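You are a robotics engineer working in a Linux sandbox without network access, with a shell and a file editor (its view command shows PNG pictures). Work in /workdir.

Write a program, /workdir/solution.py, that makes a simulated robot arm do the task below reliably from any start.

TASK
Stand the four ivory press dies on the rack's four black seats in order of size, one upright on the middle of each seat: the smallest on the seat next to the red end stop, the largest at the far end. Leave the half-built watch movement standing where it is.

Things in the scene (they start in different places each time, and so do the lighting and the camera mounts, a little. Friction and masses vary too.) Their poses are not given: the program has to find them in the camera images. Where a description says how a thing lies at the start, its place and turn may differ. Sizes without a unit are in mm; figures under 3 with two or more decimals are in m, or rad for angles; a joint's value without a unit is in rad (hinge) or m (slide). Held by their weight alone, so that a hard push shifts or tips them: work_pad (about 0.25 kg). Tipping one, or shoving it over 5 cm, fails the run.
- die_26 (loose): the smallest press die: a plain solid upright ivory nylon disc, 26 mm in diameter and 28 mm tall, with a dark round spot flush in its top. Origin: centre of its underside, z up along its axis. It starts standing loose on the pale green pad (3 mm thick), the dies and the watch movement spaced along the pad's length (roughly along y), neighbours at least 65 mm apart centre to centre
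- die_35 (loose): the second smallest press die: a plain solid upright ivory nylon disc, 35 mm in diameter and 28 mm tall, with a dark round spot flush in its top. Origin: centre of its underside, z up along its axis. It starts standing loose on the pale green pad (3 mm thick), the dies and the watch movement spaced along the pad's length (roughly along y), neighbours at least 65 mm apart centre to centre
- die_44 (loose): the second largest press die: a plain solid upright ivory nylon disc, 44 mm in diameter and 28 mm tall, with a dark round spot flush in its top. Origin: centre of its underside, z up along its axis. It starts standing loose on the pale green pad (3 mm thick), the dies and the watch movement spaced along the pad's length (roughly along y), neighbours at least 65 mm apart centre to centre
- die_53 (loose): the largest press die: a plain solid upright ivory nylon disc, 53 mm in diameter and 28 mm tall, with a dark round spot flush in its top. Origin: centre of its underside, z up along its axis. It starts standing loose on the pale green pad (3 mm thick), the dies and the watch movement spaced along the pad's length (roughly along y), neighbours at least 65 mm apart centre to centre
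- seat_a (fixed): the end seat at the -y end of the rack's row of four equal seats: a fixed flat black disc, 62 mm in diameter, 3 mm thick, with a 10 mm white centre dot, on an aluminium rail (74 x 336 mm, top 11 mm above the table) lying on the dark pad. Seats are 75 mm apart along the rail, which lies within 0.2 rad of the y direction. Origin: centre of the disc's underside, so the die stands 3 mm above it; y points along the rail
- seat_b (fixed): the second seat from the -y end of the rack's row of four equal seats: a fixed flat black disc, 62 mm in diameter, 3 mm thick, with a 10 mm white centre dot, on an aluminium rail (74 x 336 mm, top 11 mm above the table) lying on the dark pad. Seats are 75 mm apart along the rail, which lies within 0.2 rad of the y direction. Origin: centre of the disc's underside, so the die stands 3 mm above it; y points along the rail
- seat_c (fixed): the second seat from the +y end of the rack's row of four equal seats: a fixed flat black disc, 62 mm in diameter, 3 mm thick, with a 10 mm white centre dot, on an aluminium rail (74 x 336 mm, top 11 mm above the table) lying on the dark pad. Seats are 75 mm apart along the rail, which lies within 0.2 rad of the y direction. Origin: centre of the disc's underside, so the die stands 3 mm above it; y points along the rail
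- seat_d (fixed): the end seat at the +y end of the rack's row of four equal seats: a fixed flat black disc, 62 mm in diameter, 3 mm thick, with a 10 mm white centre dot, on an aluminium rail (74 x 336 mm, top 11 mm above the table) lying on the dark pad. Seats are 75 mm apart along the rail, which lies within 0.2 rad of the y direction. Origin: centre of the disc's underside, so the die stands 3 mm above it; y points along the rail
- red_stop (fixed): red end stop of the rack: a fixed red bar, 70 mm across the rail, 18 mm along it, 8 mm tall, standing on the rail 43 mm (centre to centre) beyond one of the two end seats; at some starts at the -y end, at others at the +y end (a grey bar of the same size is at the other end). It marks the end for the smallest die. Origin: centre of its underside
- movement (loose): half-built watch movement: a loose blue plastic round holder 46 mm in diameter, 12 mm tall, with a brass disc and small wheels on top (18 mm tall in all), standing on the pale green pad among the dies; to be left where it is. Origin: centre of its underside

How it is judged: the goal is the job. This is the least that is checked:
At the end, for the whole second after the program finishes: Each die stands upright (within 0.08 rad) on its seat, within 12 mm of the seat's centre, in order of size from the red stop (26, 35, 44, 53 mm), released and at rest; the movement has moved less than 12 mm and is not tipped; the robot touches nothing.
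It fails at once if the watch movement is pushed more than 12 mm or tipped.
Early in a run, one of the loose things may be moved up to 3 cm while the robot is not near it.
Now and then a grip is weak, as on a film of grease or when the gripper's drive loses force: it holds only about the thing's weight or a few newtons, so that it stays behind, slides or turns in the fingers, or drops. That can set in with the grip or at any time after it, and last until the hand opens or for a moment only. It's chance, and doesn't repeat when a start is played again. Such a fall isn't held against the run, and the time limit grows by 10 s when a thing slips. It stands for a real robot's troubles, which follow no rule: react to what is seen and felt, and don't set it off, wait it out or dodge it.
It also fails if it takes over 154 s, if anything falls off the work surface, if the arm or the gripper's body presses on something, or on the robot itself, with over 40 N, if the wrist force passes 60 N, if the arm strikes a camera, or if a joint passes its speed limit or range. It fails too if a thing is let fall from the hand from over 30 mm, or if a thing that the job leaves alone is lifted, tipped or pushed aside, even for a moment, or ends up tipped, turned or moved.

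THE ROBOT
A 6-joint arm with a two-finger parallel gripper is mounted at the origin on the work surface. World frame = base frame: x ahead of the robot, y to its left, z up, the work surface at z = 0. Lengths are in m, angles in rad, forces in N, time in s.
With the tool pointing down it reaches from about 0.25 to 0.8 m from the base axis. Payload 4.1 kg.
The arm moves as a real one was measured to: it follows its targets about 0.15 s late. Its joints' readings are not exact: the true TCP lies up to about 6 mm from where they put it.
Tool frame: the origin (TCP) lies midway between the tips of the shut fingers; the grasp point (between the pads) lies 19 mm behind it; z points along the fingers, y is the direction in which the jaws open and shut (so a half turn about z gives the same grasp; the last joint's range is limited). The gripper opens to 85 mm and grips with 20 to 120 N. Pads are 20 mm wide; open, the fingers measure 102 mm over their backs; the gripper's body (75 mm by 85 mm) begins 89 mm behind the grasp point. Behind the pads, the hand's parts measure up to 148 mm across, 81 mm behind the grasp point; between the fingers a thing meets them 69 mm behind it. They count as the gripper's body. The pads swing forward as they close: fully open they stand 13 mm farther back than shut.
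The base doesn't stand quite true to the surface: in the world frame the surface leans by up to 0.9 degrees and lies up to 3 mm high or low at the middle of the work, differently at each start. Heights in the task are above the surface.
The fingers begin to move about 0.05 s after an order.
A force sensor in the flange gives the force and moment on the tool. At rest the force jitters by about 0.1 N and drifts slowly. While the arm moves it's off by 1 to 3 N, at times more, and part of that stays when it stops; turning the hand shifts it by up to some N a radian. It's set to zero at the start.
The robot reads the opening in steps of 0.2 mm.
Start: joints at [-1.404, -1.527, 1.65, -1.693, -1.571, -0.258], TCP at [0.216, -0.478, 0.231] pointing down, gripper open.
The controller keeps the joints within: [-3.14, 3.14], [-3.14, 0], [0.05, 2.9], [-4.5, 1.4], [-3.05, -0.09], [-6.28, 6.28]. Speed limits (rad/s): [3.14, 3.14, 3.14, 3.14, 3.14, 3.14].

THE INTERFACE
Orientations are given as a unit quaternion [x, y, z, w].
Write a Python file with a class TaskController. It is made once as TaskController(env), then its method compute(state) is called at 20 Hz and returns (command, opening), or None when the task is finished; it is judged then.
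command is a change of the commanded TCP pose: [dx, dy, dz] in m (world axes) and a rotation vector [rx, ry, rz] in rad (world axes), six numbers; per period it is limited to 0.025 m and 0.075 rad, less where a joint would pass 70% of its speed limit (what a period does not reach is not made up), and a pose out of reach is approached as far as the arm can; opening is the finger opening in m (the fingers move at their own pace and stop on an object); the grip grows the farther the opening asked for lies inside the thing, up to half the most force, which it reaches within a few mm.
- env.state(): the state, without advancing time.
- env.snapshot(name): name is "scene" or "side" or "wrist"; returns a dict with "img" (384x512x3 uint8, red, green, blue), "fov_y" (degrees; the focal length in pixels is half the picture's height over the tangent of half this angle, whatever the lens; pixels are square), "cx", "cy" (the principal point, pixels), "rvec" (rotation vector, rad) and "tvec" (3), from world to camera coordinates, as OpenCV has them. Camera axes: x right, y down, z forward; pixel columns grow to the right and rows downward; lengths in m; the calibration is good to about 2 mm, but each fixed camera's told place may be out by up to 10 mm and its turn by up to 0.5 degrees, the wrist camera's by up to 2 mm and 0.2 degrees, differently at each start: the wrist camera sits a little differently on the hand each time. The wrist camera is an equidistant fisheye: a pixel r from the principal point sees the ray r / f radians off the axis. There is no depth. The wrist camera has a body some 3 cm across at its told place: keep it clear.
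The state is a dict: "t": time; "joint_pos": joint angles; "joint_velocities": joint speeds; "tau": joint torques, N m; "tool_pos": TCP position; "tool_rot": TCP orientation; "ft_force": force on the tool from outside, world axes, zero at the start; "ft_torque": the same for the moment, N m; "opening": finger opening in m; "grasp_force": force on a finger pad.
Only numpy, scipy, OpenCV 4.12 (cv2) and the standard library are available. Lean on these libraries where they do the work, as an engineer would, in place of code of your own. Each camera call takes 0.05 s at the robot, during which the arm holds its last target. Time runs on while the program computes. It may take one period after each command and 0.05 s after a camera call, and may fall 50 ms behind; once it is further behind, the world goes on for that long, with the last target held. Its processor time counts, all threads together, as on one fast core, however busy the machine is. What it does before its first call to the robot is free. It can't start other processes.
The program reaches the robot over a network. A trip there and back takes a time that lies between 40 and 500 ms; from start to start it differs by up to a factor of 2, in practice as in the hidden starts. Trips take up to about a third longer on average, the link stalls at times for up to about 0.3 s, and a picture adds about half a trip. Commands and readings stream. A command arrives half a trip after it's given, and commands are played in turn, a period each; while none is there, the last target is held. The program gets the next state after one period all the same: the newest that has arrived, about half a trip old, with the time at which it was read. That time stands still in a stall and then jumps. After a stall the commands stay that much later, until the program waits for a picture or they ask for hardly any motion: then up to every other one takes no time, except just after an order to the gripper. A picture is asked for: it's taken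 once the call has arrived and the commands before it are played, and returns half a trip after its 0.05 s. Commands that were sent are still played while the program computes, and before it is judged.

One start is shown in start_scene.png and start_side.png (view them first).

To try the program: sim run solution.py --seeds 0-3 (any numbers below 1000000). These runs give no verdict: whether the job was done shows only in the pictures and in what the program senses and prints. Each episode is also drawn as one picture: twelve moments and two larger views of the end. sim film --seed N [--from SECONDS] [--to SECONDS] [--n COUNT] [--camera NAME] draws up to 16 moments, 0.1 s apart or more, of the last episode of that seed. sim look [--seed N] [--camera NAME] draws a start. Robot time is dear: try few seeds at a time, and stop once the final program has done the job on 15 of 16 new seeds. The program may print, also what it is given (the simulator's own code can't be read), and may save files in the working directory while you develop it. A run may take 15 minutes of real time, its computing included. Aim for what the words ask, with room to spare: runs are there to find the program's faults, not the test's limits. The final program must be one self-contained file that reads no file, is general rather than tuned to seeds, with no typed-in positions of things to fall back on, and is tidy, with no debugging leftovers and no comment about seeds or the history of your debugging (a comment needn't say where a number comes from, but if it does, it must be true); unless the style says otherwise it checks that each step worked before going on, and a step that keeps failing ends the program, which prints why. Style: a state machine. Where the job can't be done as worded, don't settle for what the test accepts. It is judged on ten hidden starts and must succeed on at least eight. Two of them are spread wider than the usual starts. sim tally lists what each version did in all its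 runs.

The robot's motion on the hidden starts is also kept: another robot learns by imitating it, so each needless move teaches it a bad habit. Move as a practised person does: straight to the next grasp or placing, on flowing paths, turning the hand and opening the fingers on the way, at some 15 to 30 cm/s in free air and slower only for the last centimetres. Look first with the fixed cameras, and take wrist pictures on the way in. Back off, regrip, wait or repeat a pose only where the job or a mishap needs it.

View /workdir/start_scene.png

View /workdir/start_side.png

```bash
cd /workdir; ls -la; sim --help; sim run --help; sim look --help; sim film --help; nproc; python3 -c "import cv2,scipy,numpy;print(cv2.__version__,scipy.__version__,numpy.__version__)"
```

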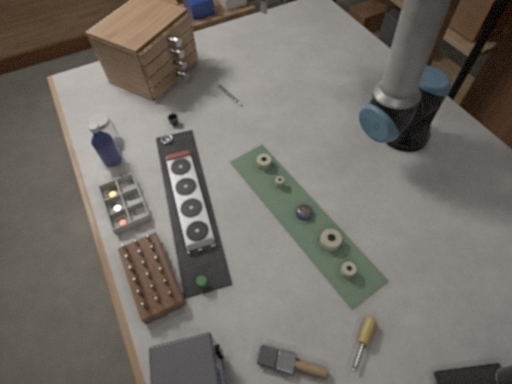

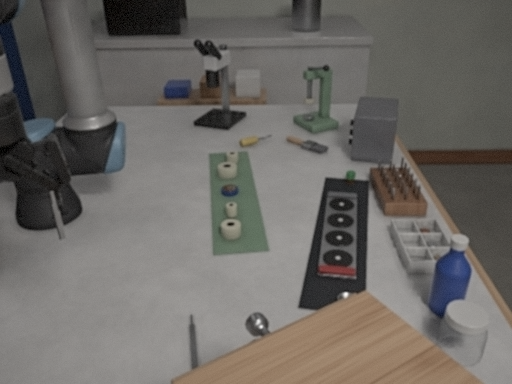

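```text
total 508
drwxr-xr-x  3 agent agent   4096 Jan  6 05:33 .
drwxr-xr-x 23 root  root    4096 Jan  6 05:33 ..
drwxr-xr-x  2 agent agent   4096 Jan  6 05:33 pics
-rw-r--r--  1 agent agent 248904 Jan  1  1970 start_scene.png
-rw-r--r--  1 agent agent 255259 Jan  1  1970 start_side.png
usage: sim [-h] {run,look,film,tally} ...

positional arguments:
  {run,look,film,tally}

options:
  -h, --help            show this help message and exit
usage: sim run [-h] [--seeds SEEDS] [--film] program

positional arguments:
  program

options:
  -h, --help     show this help message and exit
  --seeds SEEDS
  --film
usage: sim look [-h] [--seed SEED] [--camera CAMERA]

options:
  -h, --help       show this help message and exit
  --seed SEED
  --camera CAMERA
usage: sim film [-h] [--seed SEED] [--from START] [--to STOP] [--n N]
                [--camera CAMERA]

options:
  -h, --help       show this help message and exit
  --seed SEED
  --from START
  --to STOP
  --n N
  --camera CAMERA
4
4.12.0 1.16.1 2.3.5
```

```bash
cd /workdir; for s in 1 2 3; do sim look --seed $s; done; sim look --seed 1 --camera wrist; ls pics; sim tally
```

```text
picture: /workdir/pics/look_1.png
picture: /workdir/pics/look_2.png
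picture: /workdir/pics/look_3.png
picture: /workdir/pics/look_4.png
look_1.png
look_2.png
look_3.png
look_4.png
no runs yet
```

View /workdir/pics/look_1.png

View /workdir/pics/look_2.png

View /workdir/pics/look_4.png

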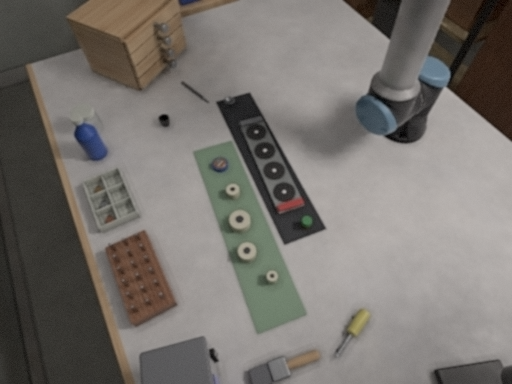

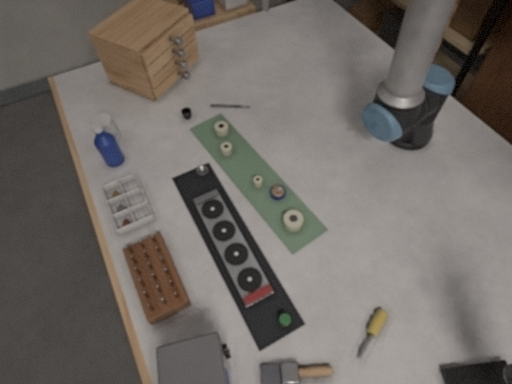

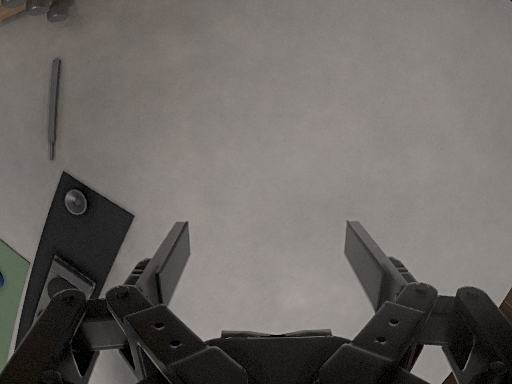

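```bash
cd /workdir; mkdir -p data; cat > probe.py <<'E'
import numpy as np, pickle, time
class TaskController:
    def __init__(s, env):
        s.env=env
    def compute(s, st):
        d={'st':st}
        print(st)
        for n in ('scene','side','wrist'):
            d[n]=s.env.snapshot(n); print(n,{k:v for k,v in d[n].items() if k!='img'}, s.env.state()['t'])
        pickle.dump(d,open('data/p_%d.pkl'%time.time_ns(),'wb'))
        return None
E
sim run probe.py --seeds 0-7; ls data
```

```text
seed 0: ran (2.04 s)
  peaks (forces smoothed over 0.04 s; joint_speed as a share of its limit): {'wrist_N': 0.02, 'joint_speed': 0.0}
  printed:
    {'t': 0.0, 'joint_pos': array([-1.40412 , -1.527108,  1.64964 , -1.693188, -1.5708  , -0.258156]), 'joint_velocities': array([ 5.87008629e-04, -8.48958403e-05, -5.34723153e-04, -5.82577262e-04,
           -9.65895912e-04,  4.01595894e-05]), 'tau': array([-1.51777740e-01, -2.49011868e+01, -2.29710757e+01, -2.53009064e+00,
           -5.09887835e-03,  2.08284147e-03]), 'tool_pos': array([ 0.21635213, -0.47831386,  0.231142  ]), 'tool_rot': array([ 8.40288050e-01, -5.42140193e-01, -4.86493210e-05, -5.05916892e-05]), 'ft_force': array([0., 0., 0.]), 'ft_torque': array([-2.89823793e-05, -4.07791336e-04,  2.46677220e-04]), 'grasp_force': 0.0, 'opening': 0.08547}
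    scene {'fov_y': 56.836452202355595, 'cx': 259.3780778536918, 'cy': 191.49093172467244, 'rvec': array([ 0.6719163 ,  2.81612137, -0.7898299 ]), 'tvec': array([ 0.44382526, -0.18284157,  1.1374054 ])} 0.1833
    side {'fov_y': 43.87394416557756, 'cx': 260.2674028957001, 'cy': 196.8630546797241, 'rvec': array([ 2.02464513,  0.01796075, -0.00329853]), 'tvec': array([-0.5249043 ,  0.03443764,  1.16520417])} 0.425
    wrist {'fov_y': 57.70149490385414, 'cx': 258.08666111671226, 'cy': 186.29565539185234, 'rvec': array([-0.64611858,  3.00196436,  0.36081983]), 'tvec': array([0.00748252, 0.47934055, 0.54818523])} 0.6833
seed 1: ran (2.13 s)
  peaks (forces smoothed over 0.04 s; joint_speed as a share of its limit): {'wrist_N': 0.02, 'joint_speed': 0.0}
  printed:
    {'t': 0.0, 'joint_pos': array([-1.404096, -1.527084,  1.649604, -1.693224, -1.570788, -0.258084]), 'joint_velocities': array([ 0.00018137,  0.00038079, -0.00155087,  0.00015271,  0.00014473,
            0.00069846]), 'tau': array([ 3.05324225e-01, -2.51912415e+01, -2.29369369e+01, -2.51734010e+00,
            2.32372105e-02,  4.63866872e-03]), 'tool_pos': array([ 0.21637151, -0.47833328,  0.23115102]), 'tool_rot': array([ 8.40275039e-01, -5.42160361e-01, -2.80420457e-05, -3.69057829e-05]), 'ft_force': array([0., 0., 0.]), 'ft_torque': array([0.00472653, 0.00315084, 0.00178101]), 'grasp_force': 0.0, 'opening': 0.08547}
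    scene {'fov_y': 56.836452202355595, 'cx': 259.3780778536918, 'cy': 191.49093172467244, 'rvec': array([ 0.7141671 ,  2.79288914, -0.79384471]), 'tvec': array([ 0.43800563, -0.21088582,  1.10030218])} 0.1917
    side {'fov_y': 43.87394416557756, 'cx': 260.2674028957001, 'cy': 196.8630546797241, 'rvec': array([ 2.05032751, -0.02748729, -0.0380749 ]), 'tvec': array([-0.5236763 ,  0.05718243,  1.16151151])} 0.4667
    wrist {'fov_y': 57.70149490385414, 'cx': 258.08666111671226, 'cy': 186.29565539185234, 'rvec': array([-0.64611866,  3.00196429,  0.36082013]), 'tvec': array([0.00748377, 0.47934034, 0.54818617])} 0.7417
seed 2: ran (2.03 s)
  peaks (forces smoothed over 0.04 s; joint_speed as a share of its limit): {'wrist_N': 0.04, 'joint_speed': 0.0}
  printed:
    {'t': 0.0, 'joint_pos': array([-1.40406 , -1.527084,  1.649628, -1.693188, -1.570824, -0.25806 ]), 'joint_velocities': array([-0.0003498 , -0.00038842,  0.00085295,  0.0003421 ,  0.00093017,
           -0.00081592]), 'tau': array([-2.57950066e-01, -2.48484002e+01, -2.29778455e+01, -2.53249064e+00,
           -1.00825628e-02, -3.58111055e-03]), 'tool_pos': array([ 0.21637451, -0.47830794,  0.23113569]), 'tool_rot': array([ 8.40278291e-01, -5.42155317e-01, -6.15615819e-05, -4.69306542e-05]), 'ft_force': array([0., 0., 0.]), 'ft_torque': array([-7.25576513e-05,  6.86662049e-04,  5.17807355e-04]), 'grasp_force': 0.0, 'opening': 0.08547}
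    scene {'fov_y': 56.836452202355595, 'cx': 259.3780778536918, 'cy': 191.49093172467244, 'rvec': array([ 0.71085204,  2.81160818, -0.822392  ]), 'tvec': array([ 0.45952601, -0.20025355,  1.12684046])} 0.1833
    side {'fov_y': 43.87394416557756, 'cx': 260.2674028957001, 'cy': 196.8630546797241, 'rvec': array([2.06191902, 0.01479714, 0.01550283]), 'tvec': array([-0.53785761,  0.02526163,  1.15648591])} 0.4167
    wrist {'fov_y': 57.70149490385414, 'cx': 258.08666111671226, 'cy': 186.29565539185234, 'rvec': array([-0.64611869,  3.00196441,  0.36081977]), 'tvec': array([0.00748494, 0.47933843, 0.54818692])} 0.6667
seed 3: ran (2.19 s)
  peaks (forces smoothed over 0.04 s; joint_speed as a share of its limit): {'wrist_N': 0.03, 'joint_speed': 0.0}
  printed:
    {'t': 0.0, 'joint_pos': array([-1.404084, -1.527096,  1.649592, -1.6932  , -1.570752, -0.258096]), 'joint_velocities': array([-4.53883488e-04,  4.29952959e-04,  3.32669012e-06,  8.54345256e-04,
           -2.52655313e-04, -5.61958536e-04]), 'tau': array([-4.09497193e-01, -2.51810225e+01, -2.29426498e+01, -2.51349907e+00,
           -2.61991546e-02, -7.63675133e-04]), 'tool_pos': array([ 0.21638754, -0.47832495,  0.23116058]), 'tool_rot': array([ 8.40281544e-01, -5.42150278e-01, -1.47460479e-05, -4.90390612e-05]), 'ft_force': array([0., 0., 0.]), 'ft_torque': array([-0.00372094,  0.0005828 ,  0.00283656]), 'grasp_force': 0.0, 'opening': 0.08547}
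    scene {'fov_y': 56.836452202355595, 'cx': 259.3780778536918, 'cy': 191.49093172467244, 'rvec': array([ 0.71524987,  2.82331659, -0.81351899]), 'tvec': array([ 0.4623817 , -0.20182029,  1.11477248])} 0.2083
    side {'fov_y': 43.87394416557756, 'cx': 260.2674028957001, 'cy': 196.8630546797241, 'rvec': array([2.0385666 , 0.02181384, 0.02156724]), 'tvec': array([-0.51499947,  0.02648783,  1.13132809])} 0.5167
    wrist {'fov_y': 57.70149490385414, 'cx': 258.08666111671226, 'cy': 186.29565539185234, 'rvec': array([-0.64611863,  3.00196434,  0.3608199 ]), 'tvec': array([0.00748317, 0.47934016, 0.54818572])} 0.8083
seed 4: ran (2.23 s)
  peaks (forces smoothed over 0.04 s; joint_speed as a share of its limit): {'wrist_N': 0.03, 'joint_speed': 0.0}
  printed:
    {'t': 0.0, 'joint_pos': array([-1.404084, -1.527084,  1.649616, -1.693176, -1.570788, -0.258108]), 'joint_velocities': array([-1.03415399e-06,  3.43070682e-04, -4.88960835e-04, -3.82265394e-04,
           -4.56806744e-04,  5.15687422e-05]), 'tau': array([ 2.60147240e-01, -2.52977466e+01, -2.29311456e+01, -2.51220573e+00,
            8.41335337e-03, -2.71480646e-03]), 'tool_pos': array([ 0.21637408, -0.47831186,  0.23114036]), 'tool_rot': array([ 8.40284796e-01, -5.42145235e-01, -4.82638217e-05, -5.90660689e-05]), 'ft_force': array([0., 0., 0.]), 'ft_torque': array([ 0.00066007, -0.00123454,  0.00577705]), 'grasp_force': 0.0, 'opening': 0.08547}
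    scene {'fov_y': 56.836452202355595, 'cx': 259.3780778536918, 'cy': 191.49093172467244, 'rvec': array([ 0.74494974,  2.76755014, -0.83725416]), 'tvec': array([ 0.41604125, -0.20247918,  1.15607645])} 0.2083
    side {'fov_y': 43.87394416557756, 'cx': 260.2674028957001, 'cy': 196.8630546797241, 'rvec': array([ 2.04688822,  0.04940626, -0.04354026]), 'tvec': array([-0.49430438,  0.03786866,  1.21422373])} 0.525
    wrist {'fov_y': 57.70149490385414, 'cx': 258.08666111671226, 'cy': 186.29565539185234, 'rvec': array([-0.64611868,  3.00196443,  0.36082007]), 'tvec': array([0.00748405, 0.47934089, 0.54818636])} 0.8417
seed 5: ran (2.09 s)
  peaks (forces smoothed over 0.04 s; joint_speed as a share of its limit): {'wrist_N': 0.02, 'joint_speed': 0.0}
  printed:
    {'t': 0.0, 'joint_pos': array([-1.404084, -1.52712 ,  1.649604, -1.693236, -1.570776, -0.258144]), 'joint_velocities': array([ 0.00025679,  0.00091493, -0.00051695, -0.00022724,  0.00039006,
           -0.0003391 ]), 'tau': array([-2.43502342e-01, -2.47411854e+01, -2.29962911e+01, -2.53334249e+00,
           -1.15654422e-02,  2.29683430e-03]), 'tool_pos': array([ 0.2163811, -0.4783313,  0.2311705]), 'tool_rot': array([ 8.40294557e-01, -5.42130111e-01, -7.43178476e-06, -2.32223903e-05]), 'ft_force': array([0., 0., 0.]), 'ft_torque': array([-0.00555978, -0.00195544, -0.00047433]), 'grasp_force': 0.0, 'opening': 0.08547}
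    scene {'fov_y': 56.836452202355595, 'cx': 259.3780778536918, 'cy': 191.49093172467244, 'rvec': array([ 0.60936302,  2.83260416, -0.79940389]), 'tvec': array([ 0.48363552, -0.16064936,  1.11117711])} 0.1917
    side {'fov_y': 43.87394416557756, 'cx': 260.2674028957001, 'cy': 196.8630546797241, 'rvec': array([ 2.01861765, -0.01906771, -0.01946465]), 'tvec': array([-0.50929902,  0.07503852,  1.16168946])} 0.4417
    wrist {'fov_y': 57.70149490385414, 'cx': 258.08666111671226, 'cy': 186.29565539185234, 'rvec': array([-0.64611878,  3.00196419,  0.36081996]), 'tvec': array([0.00748396, 0.47933841, 0.54818637])} 0.7167
seed 6: ran (1.95 s)
  peaks (forces smoothed over 0.04 s; joint_speed as a share of its limit): {'wrist_N': 0.03, 'joint_speed': 0.0}
  printed:
    {'t': 0.0, 'joint_pos': array([-1.40412 , -1.52712 ,  1.649604, -1.693212, -1.570836, -0.258072]), 'joint_velocities': array([-1.59975389e-05,  8.65696146e-04,  7.04270829e-04, -1.21110673e-03,
            2.94562916e-04,  2.51124033e-04]), 'tau': array([ 1.93790423e-01, -2.50753977e+01, -2.29539500e+01, -2.51689565e+00,
            1.90460797e-02,  2.22174324e-03]), 'tool_pos': array([ 0.2163444 , -0.47833486,  0.2311681 ]), 'tool_rot': array([ 8.40265281e-01, -5.42175485e-01, -3.76811195e-05, -1.18643061e-05]), 'ft_force': array([0., 0., 0.]), 'ft_torque': array([ 0.00068767, -0.00372069,  0.00256555]), 'grasp_force': 0.0, 'opening': 0.08547}
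    scene {'fov_y': 56.836452202355595, 'cx': 259.3780778536918, 'cy': 191.49093172467244, 'rvec': array([ 0.69112571,  2.81124674, -0.79311852]), 'tvec': array([ 0.4476874 , -0.19994062,  1.13152678])} 0.1667
    side {'fov_y': 43.87394416557756, 'cx': 260.2674028957001, 'cy': 196.8630546797241, 'rvec': array([ 2.02551753,  0.05104515, -0.00356006]), 'tvec': array([-0.51331867,  0.04365971,  1.17598392])} 0.375
    wrist {'fov_y': 57.70149490385414, 'cx': 258.08666111671226, 'cy': 186.29565539185234, 'rvec': array([-0.64611844,  3.00196439,  0.36081987]), 'tvec': array([0.00748362, 0.47934054, 0.54818601])} 0.5917
seed 7: ran (2.0 s)
  peaks (forces smoothed over 0.04 s; joint_speed as a share of its limit): {'wrist_N': 0.02, 'joint_speed': 0.0}
  printed:
    {'t': 0.0, 'joint_pos': array([-1.40412 , -1.527084,  1.649604, -1.693248, -1.570788, -0.258132]), 'joint_velocities': array([-9.05063275e-05,  1.62040395e-04, -1.17161648e-05, -1.80266424e-04,
            6.77595554e-04, -4.47175576e-04]), 'tau': array([-3.91941813e-01, -2.48053429e+01, -2.29855382e+01, -2.52293100e+00,
           -2.15242550e-02, -6.88045482e-03]), 'tool_pos': array([ 0.21636125, -0.47834577,  0.23115342]), 'tool_rot': array([ 8.40281545e-01, -5.42150278e-01, -1.99521840e-05, -2.80425027e-05]), 'ft_force': array([0., 0., 0.]), 'ft_torque': array([ 0.00438456, -0.00152827, -0.00404828]), 'grasp_force': 0.0, 'opening': 0.08547}
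    scene {'fov_y': 56.836452202355595, 'cx': 259.3780778536918, 'cy': 191.49093172467244, 'rvec': array([ 0.69204209,  2.82563423, -0.81375443]), 'tvec': array([ 0.45723371, -0.18495082,  1.08603049])} 0.1667
    side {'fov_y': 43.87394416557756, 'cx': 260.2674028957001, 'cy': 196.8630546797241, 'rvec': array([ 2.03950931, -0.00931189, -0.02193241]), 'tvec': array([-0.49869911,  0.04510387,  1.17789961])} 0.4083
    wrist {'fov_y': 57.70149490385414, 'cx': 258.08666111671226, 'cy': 186.29565539185234, 'rvec': array([-0.64611865,  3.00196429,  0.36082015]), 'tvec': array([0.00748476, 0.47934137, 0.54818711])} 0.6417
8 run
p_1799213624100464789.pkl
p_1799213624233892784.pkl
p_1799213624348725187.pkl
p_1799213625155076713.pkl
p_1799213627679186579.pkl
p_1799213627725967362.pkl
p_1799213628094521676.pkl
p_1799213628531937049.pkl
```

```bash
cd /workdir; cat > v.py <<'E'
import numpy as np, cv2, pickle, glob
from scipy.spatial.transform import Rotation as R
def proj(s,P,fish=False):
    f=192/np.tan(np.radians(s['fov_y'])/2)
    Q=P@R.from_rotvec(s['rvec']).as_matrix().T+s['tvec']
    if fish:
        r=np.hypot(Q[...,0],Q[...,1]);k=f*np.arctan2(r,Q[...,2])/r
    else: k=f/Q[...,2]
    return Q[...,0]*k+s['cx'],Q[...,1]*k+s['cy']
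def top(s,z,fish=False):
    x,y=np.meshgrid(np.arange(.25,.8,.001),np.arange(.4,-.4,-.001))
    u,v=proj(s,np.stack([x,y,0*x+z],-1),fish)
    return cv2.remap(s['img'],u.astype('f4'),v.astype('f4'),cv2.INTER_CUBIC)
if __name__=='__main__':
    D=[pickle.load(open(f,'rb')) for f in sorted(glob.glob('data/p_*'))]
    for k in (0,1):
        cv2.imwrite('pics/top%d.png'%k,np.vstack([np.hstack([top(d[n],.03) for d in D[4*k:4*k+4]]) for n in('scene','side')])[...,::-1])
    d=D[0]
    for n in('scene','side','wrist'):
        Rm=R.from_rotvec(d[n]['rvec']).as_matrix();c=-Rm.T@d[n]['tvec'];print(n,c,Rm[2])
    T=R.from_quat(d['st']['tool_rot']).as_matrix();print(T);print(T.T@(c-d['st']['tool_pos']));print(T.T@Rm.T)
E
python3 v.py
```

View /workdir/pics/top0.png

View /workdir/pics/top1.png

```text
scene [0.76341912 0.46861531 0.84771811] [-0.2464394  -0.47696359 -0.84366662]
side [ 0.53186    -1.00574101  0.57706029] [ 0.00473665  0.88178318 -0.4716312 ]
wrist [ 0.25163013 -0.539825    0.41904834] [-0.0970354   0.21608338 -0.9715411 ]
[[ 4.12135217e-01 -9.11122692e-01 -5.25703141e-05]
 [-9.11122681e-01 -4.12135220e-01  1.45621498e-04]
 [-1.54345129e-04 -1.21177420e-05 -9.99999988e-01]]
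[ 0.07055067 -0.00677113 -0.18792346]
[[-8.55169942e-04 -9.71577483e-01 -2.36720220e-01]
 [ 9.99999536e-01 -7.26046285e-04 -6.32642717e-04]
 [ 4.42791583e-04 -2.36720651e-01  9.71577654e-01]]
```

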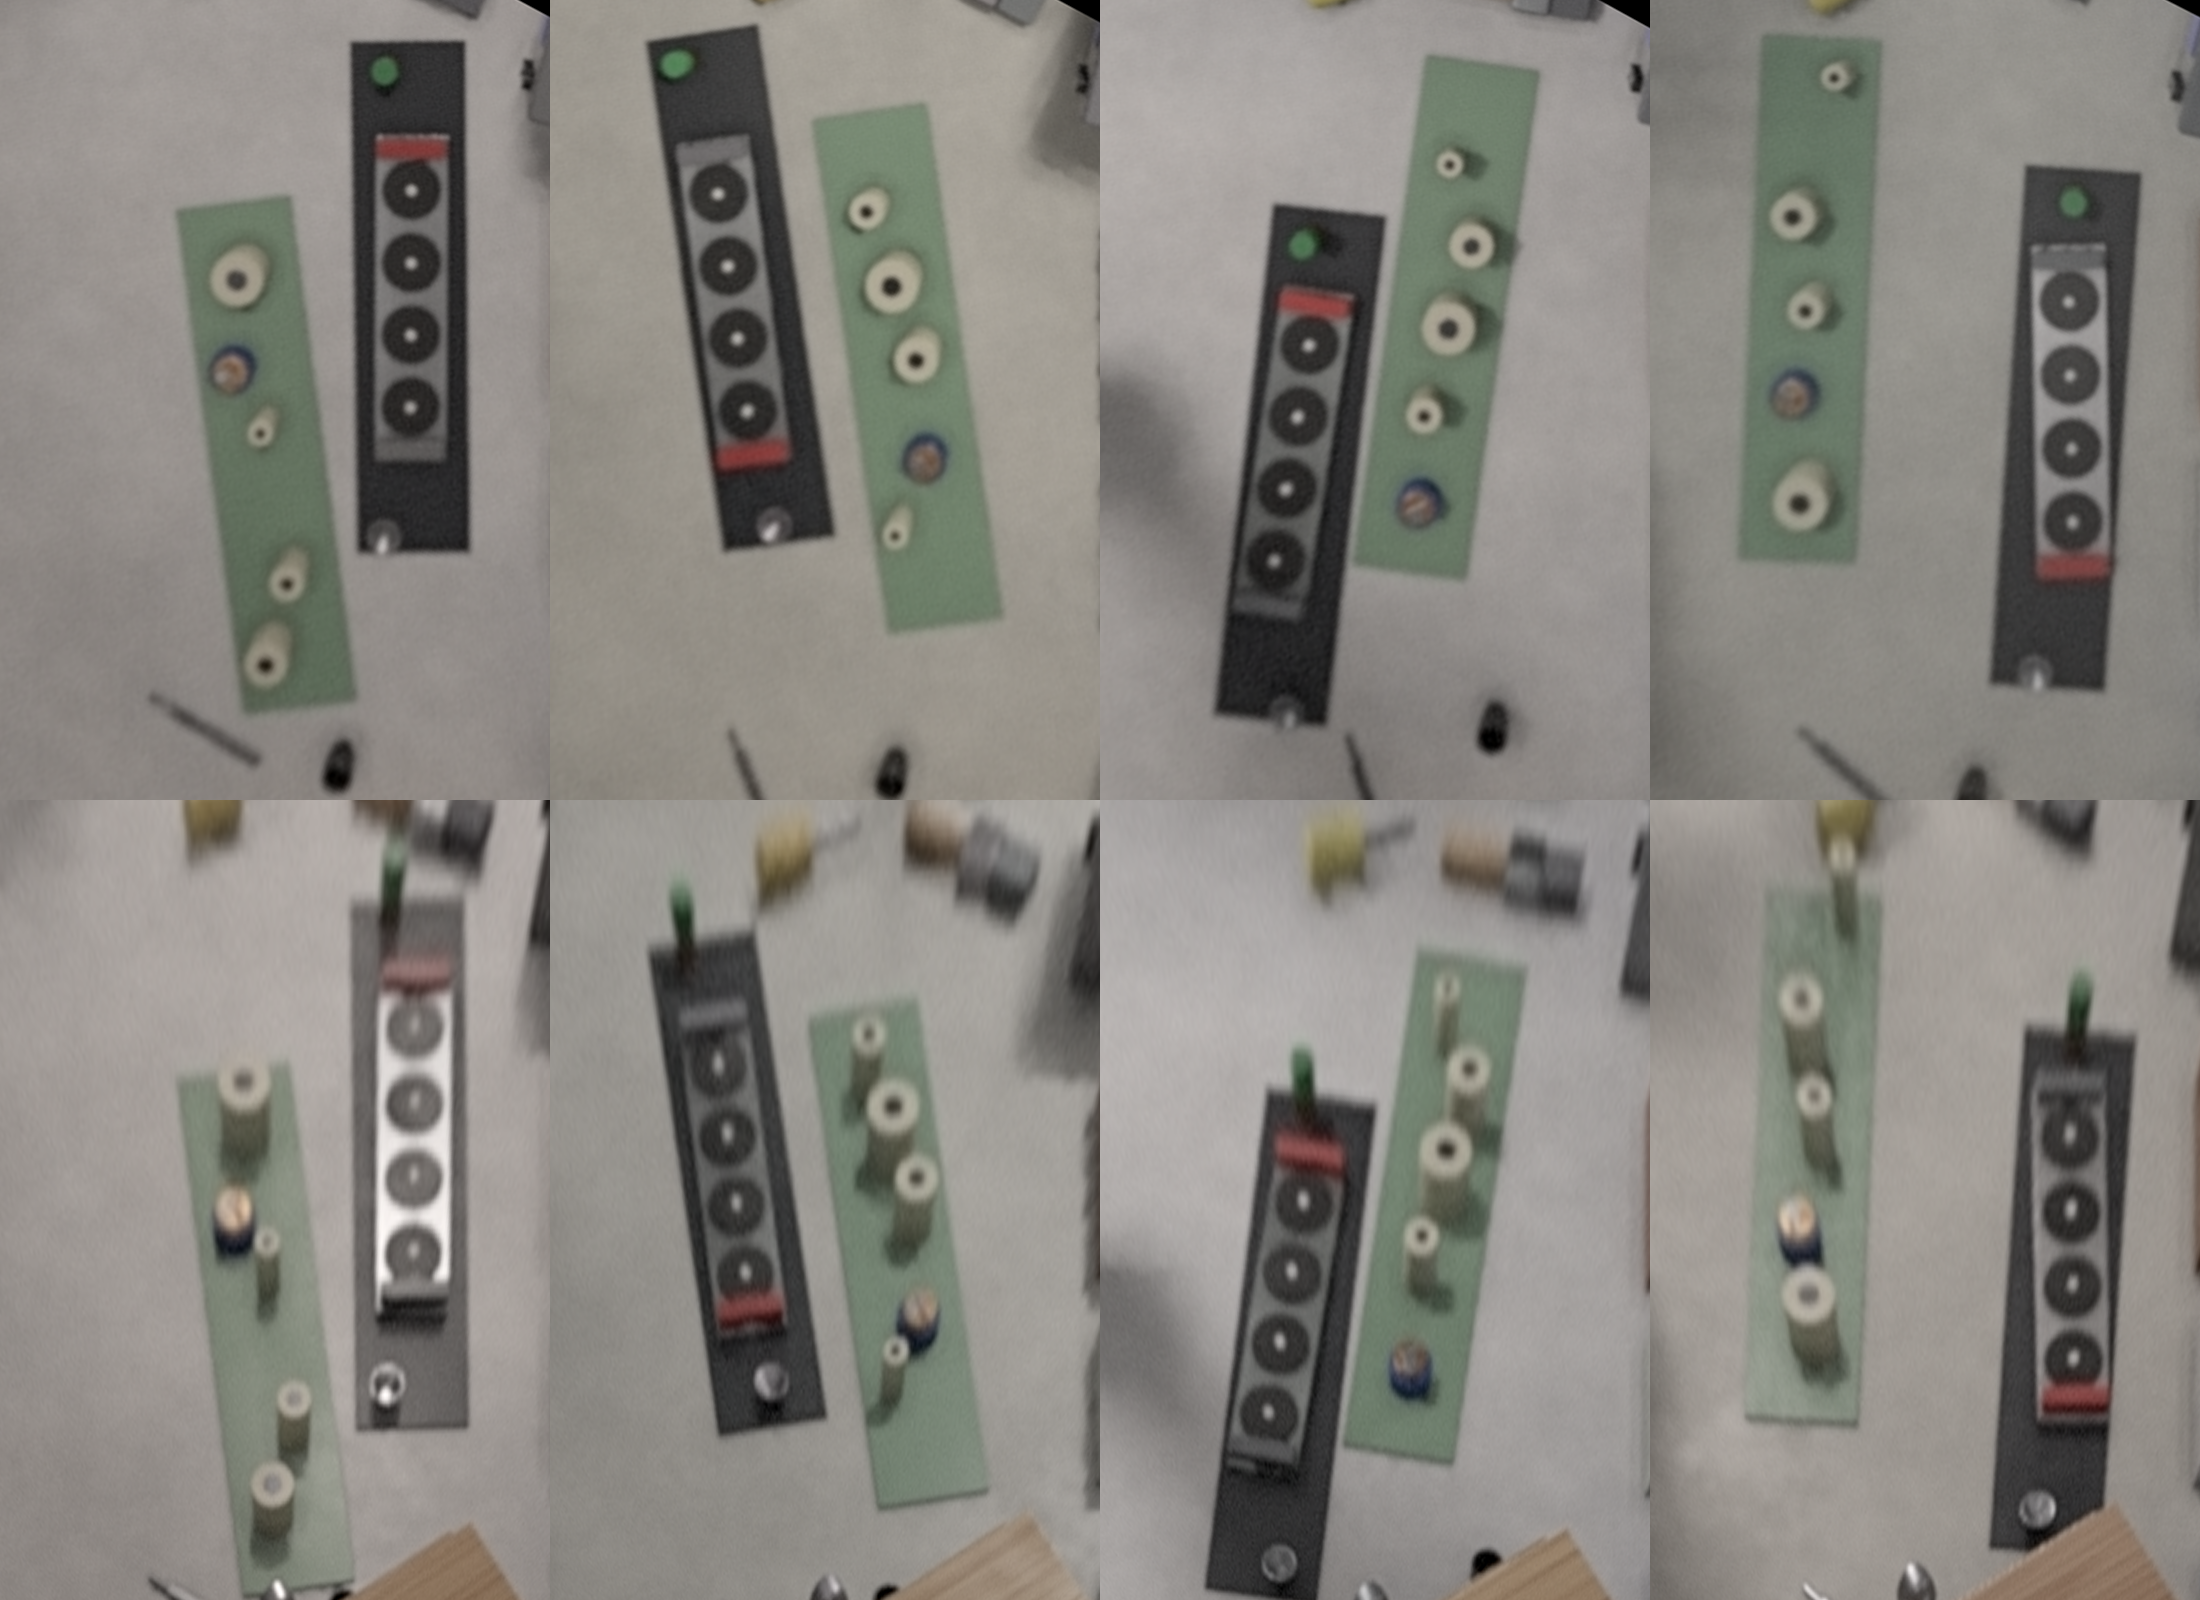

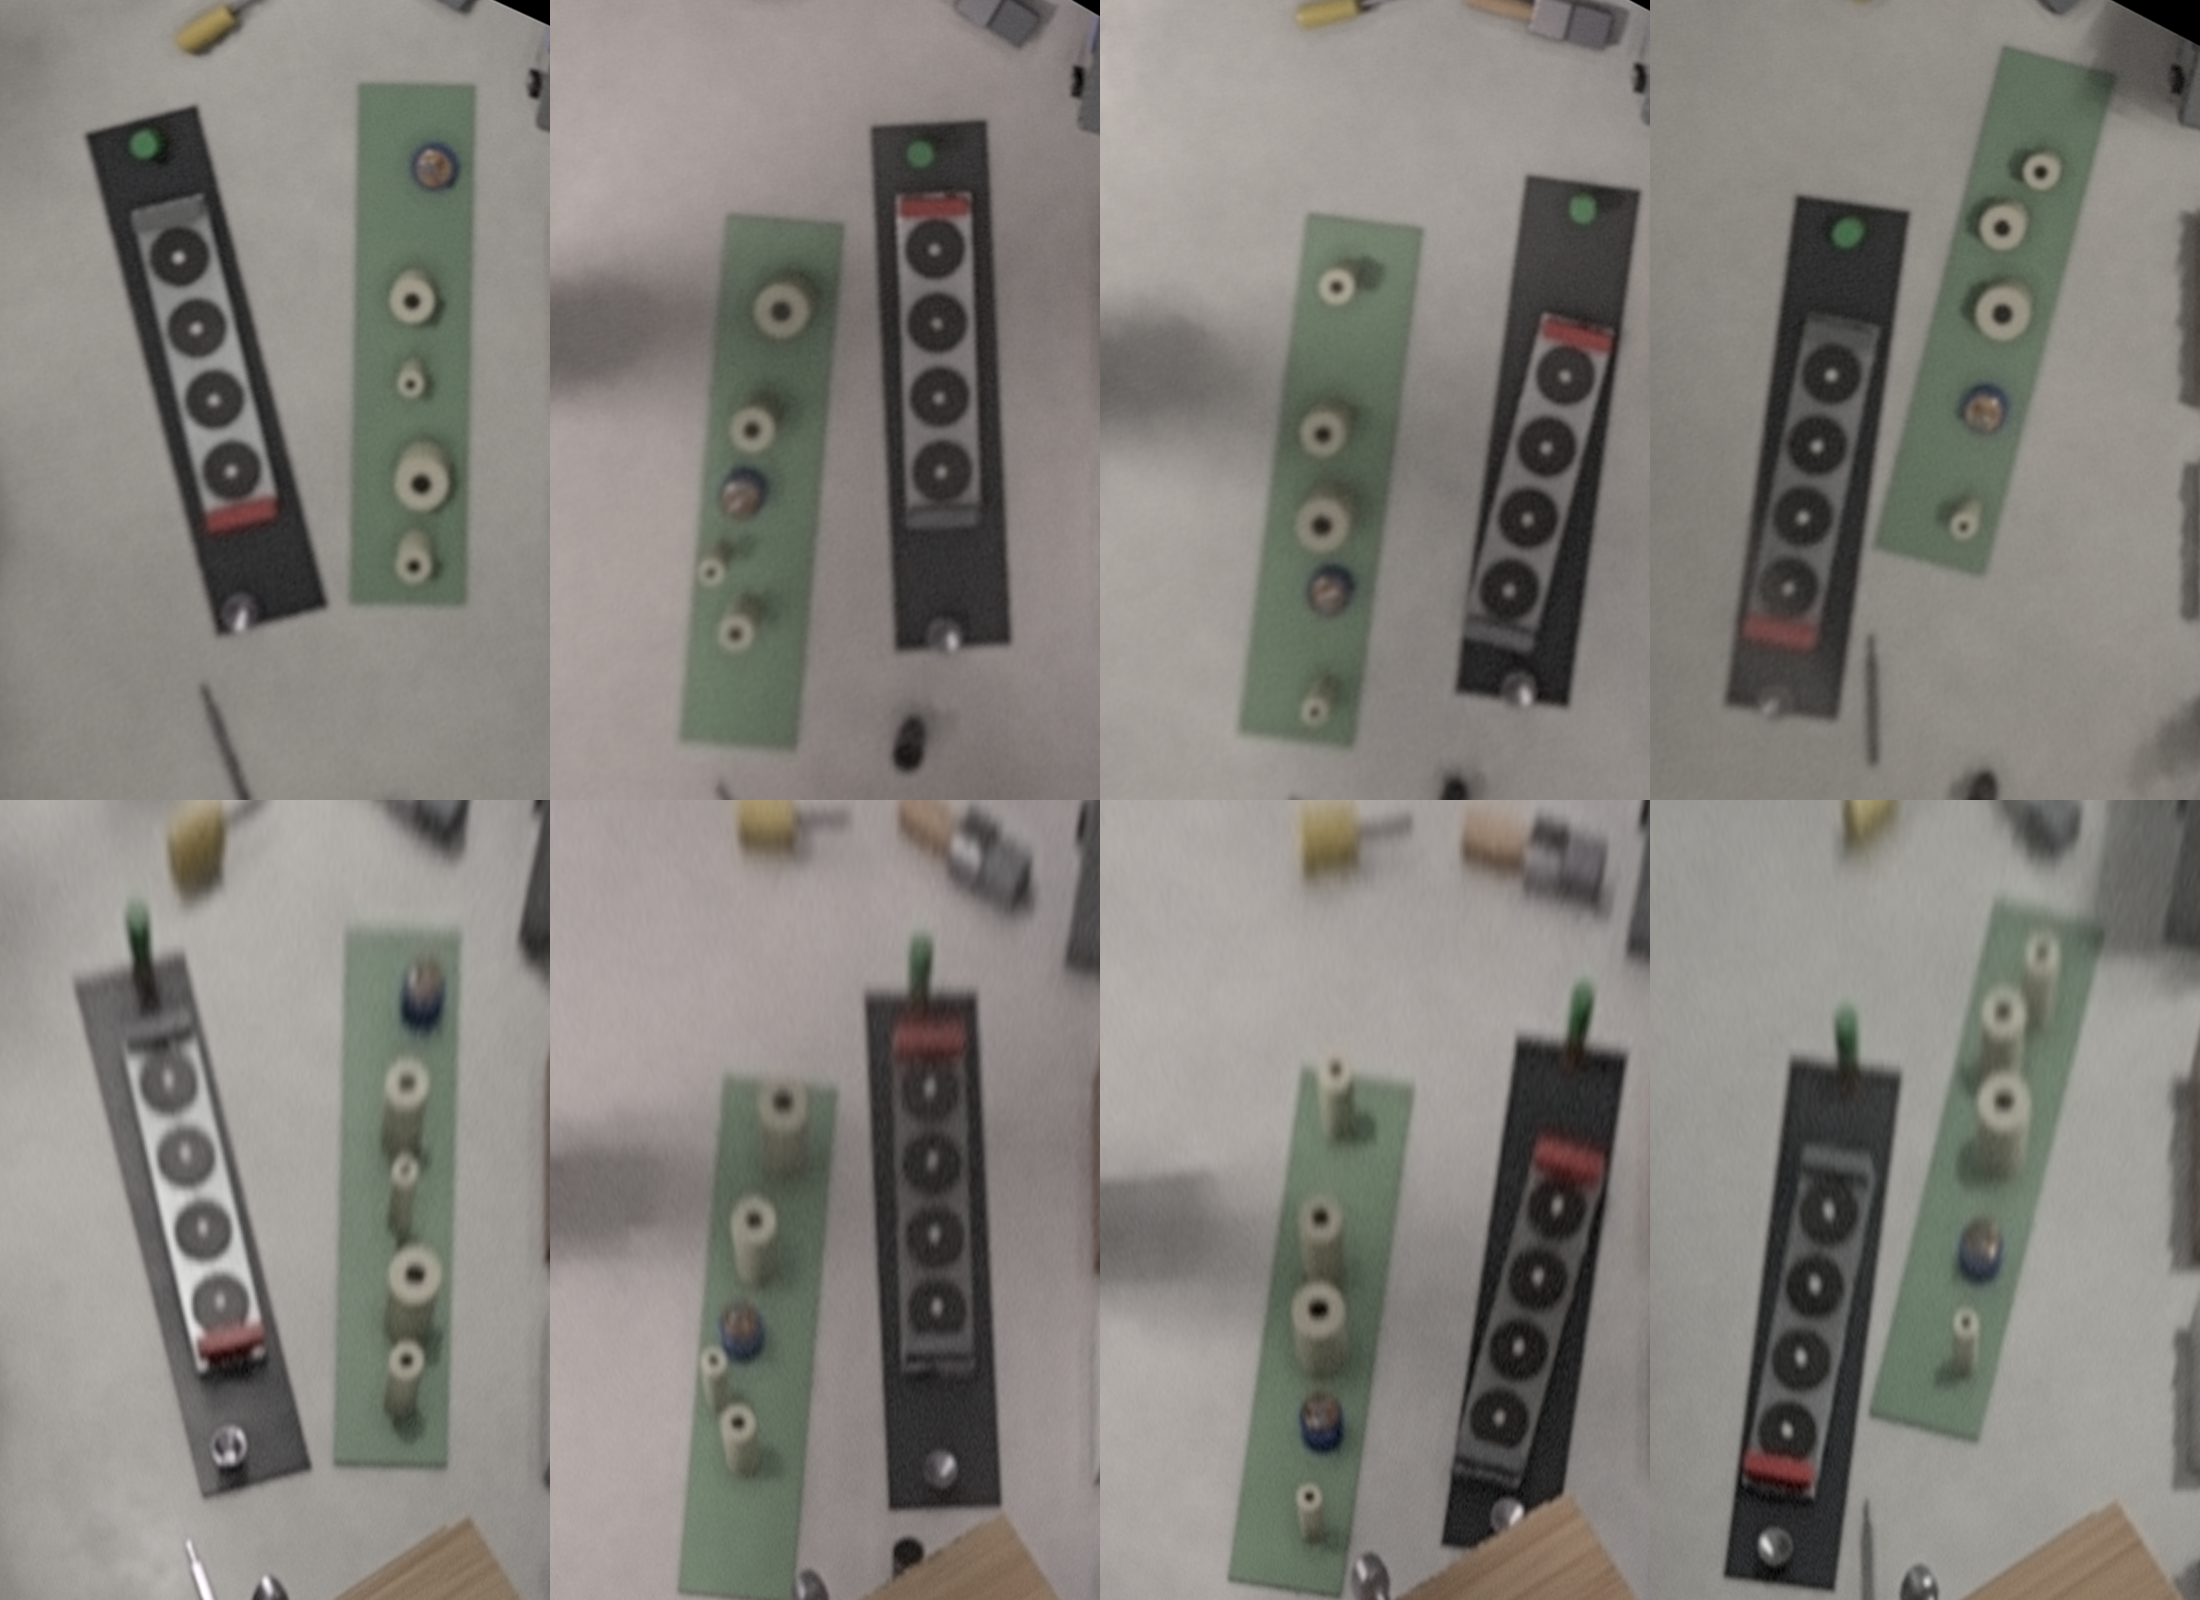

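```bash
cd /workdir; cat > t1.py <<'E'
from v import *
D=[pickle.load(open(f,'rb')) for f in sorted(glob.glob('data/p_*'))]
rows=[]
for d in D:
    im=cv2.GaussianBlur(top(d['scene'],.03).astype('f4'),(0,0),1.2)
    w=np.median(im.reshape(-1,3),0); n=im/w
    print(w)
    ivory=(n[...,0]-n[...,2])/(n.sum(2)/3+.1)
    green=(n[...,1]-(n[...,0]+n[...,2])/2)/(n.sum(2)/3+.1)
    red=(n[...,0]-n[...,1])/(n.sum(2)/3+.1)
    rows.append(np.vstack([cv2.resize(np.clip(128+k*a,0,255).astype('u1'),None,fx=.5,fy=.5) for a,k in((ivory,500),(green,400),(red,200))]))
cv2.imwrite('pics/f.png',np.hstack(rows))
# tall clutter
def back(s,u,v,z):
    f=192/np.tan(np.radians(s['fov_y'])/2);Rm=R.from_rotvec(s['rvec']).as_matrix();c=-Rm.T@s['tvec']
    r=Rm.T@np.array([(u-s['cx'])/f,(v-s['cy'])/f,1]);return c+r*(z-c[2])/r[2]
for p in [(112,162),(155,98),(196,62),(215,360),(180,305),(150,218)]: print(p,back(D[0]['scene'],*p,0).round(3))
E
python3 t1.py
```

View /workdir/pics/f.png

```text
[143.35062 138.13647 134.14874]
[149.40839 144.78355 135.74374]
[147.0172  143.00473 139.78006]
[136.07086 133.84348 128.29193]
[141.88336 138.16724 132.85214]
[132.95953 125.74149 122.66437]
[138.61496 133.41147 129.25308]
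[136.65506 132.84677 127.03613]
(112, 162) [ 0.855 -0.315  0.   ]
(155, 98) [ 0.65  -0.515  0.   ]
(196, 62) [ 0.453 -0.623  0.   ]
(215, 360) [0.806 0.326 0.   ]
(180, 305) [0.83  0.179 0.   ]
(150, 218) [ 0.817 -0.077  0.   ]
```

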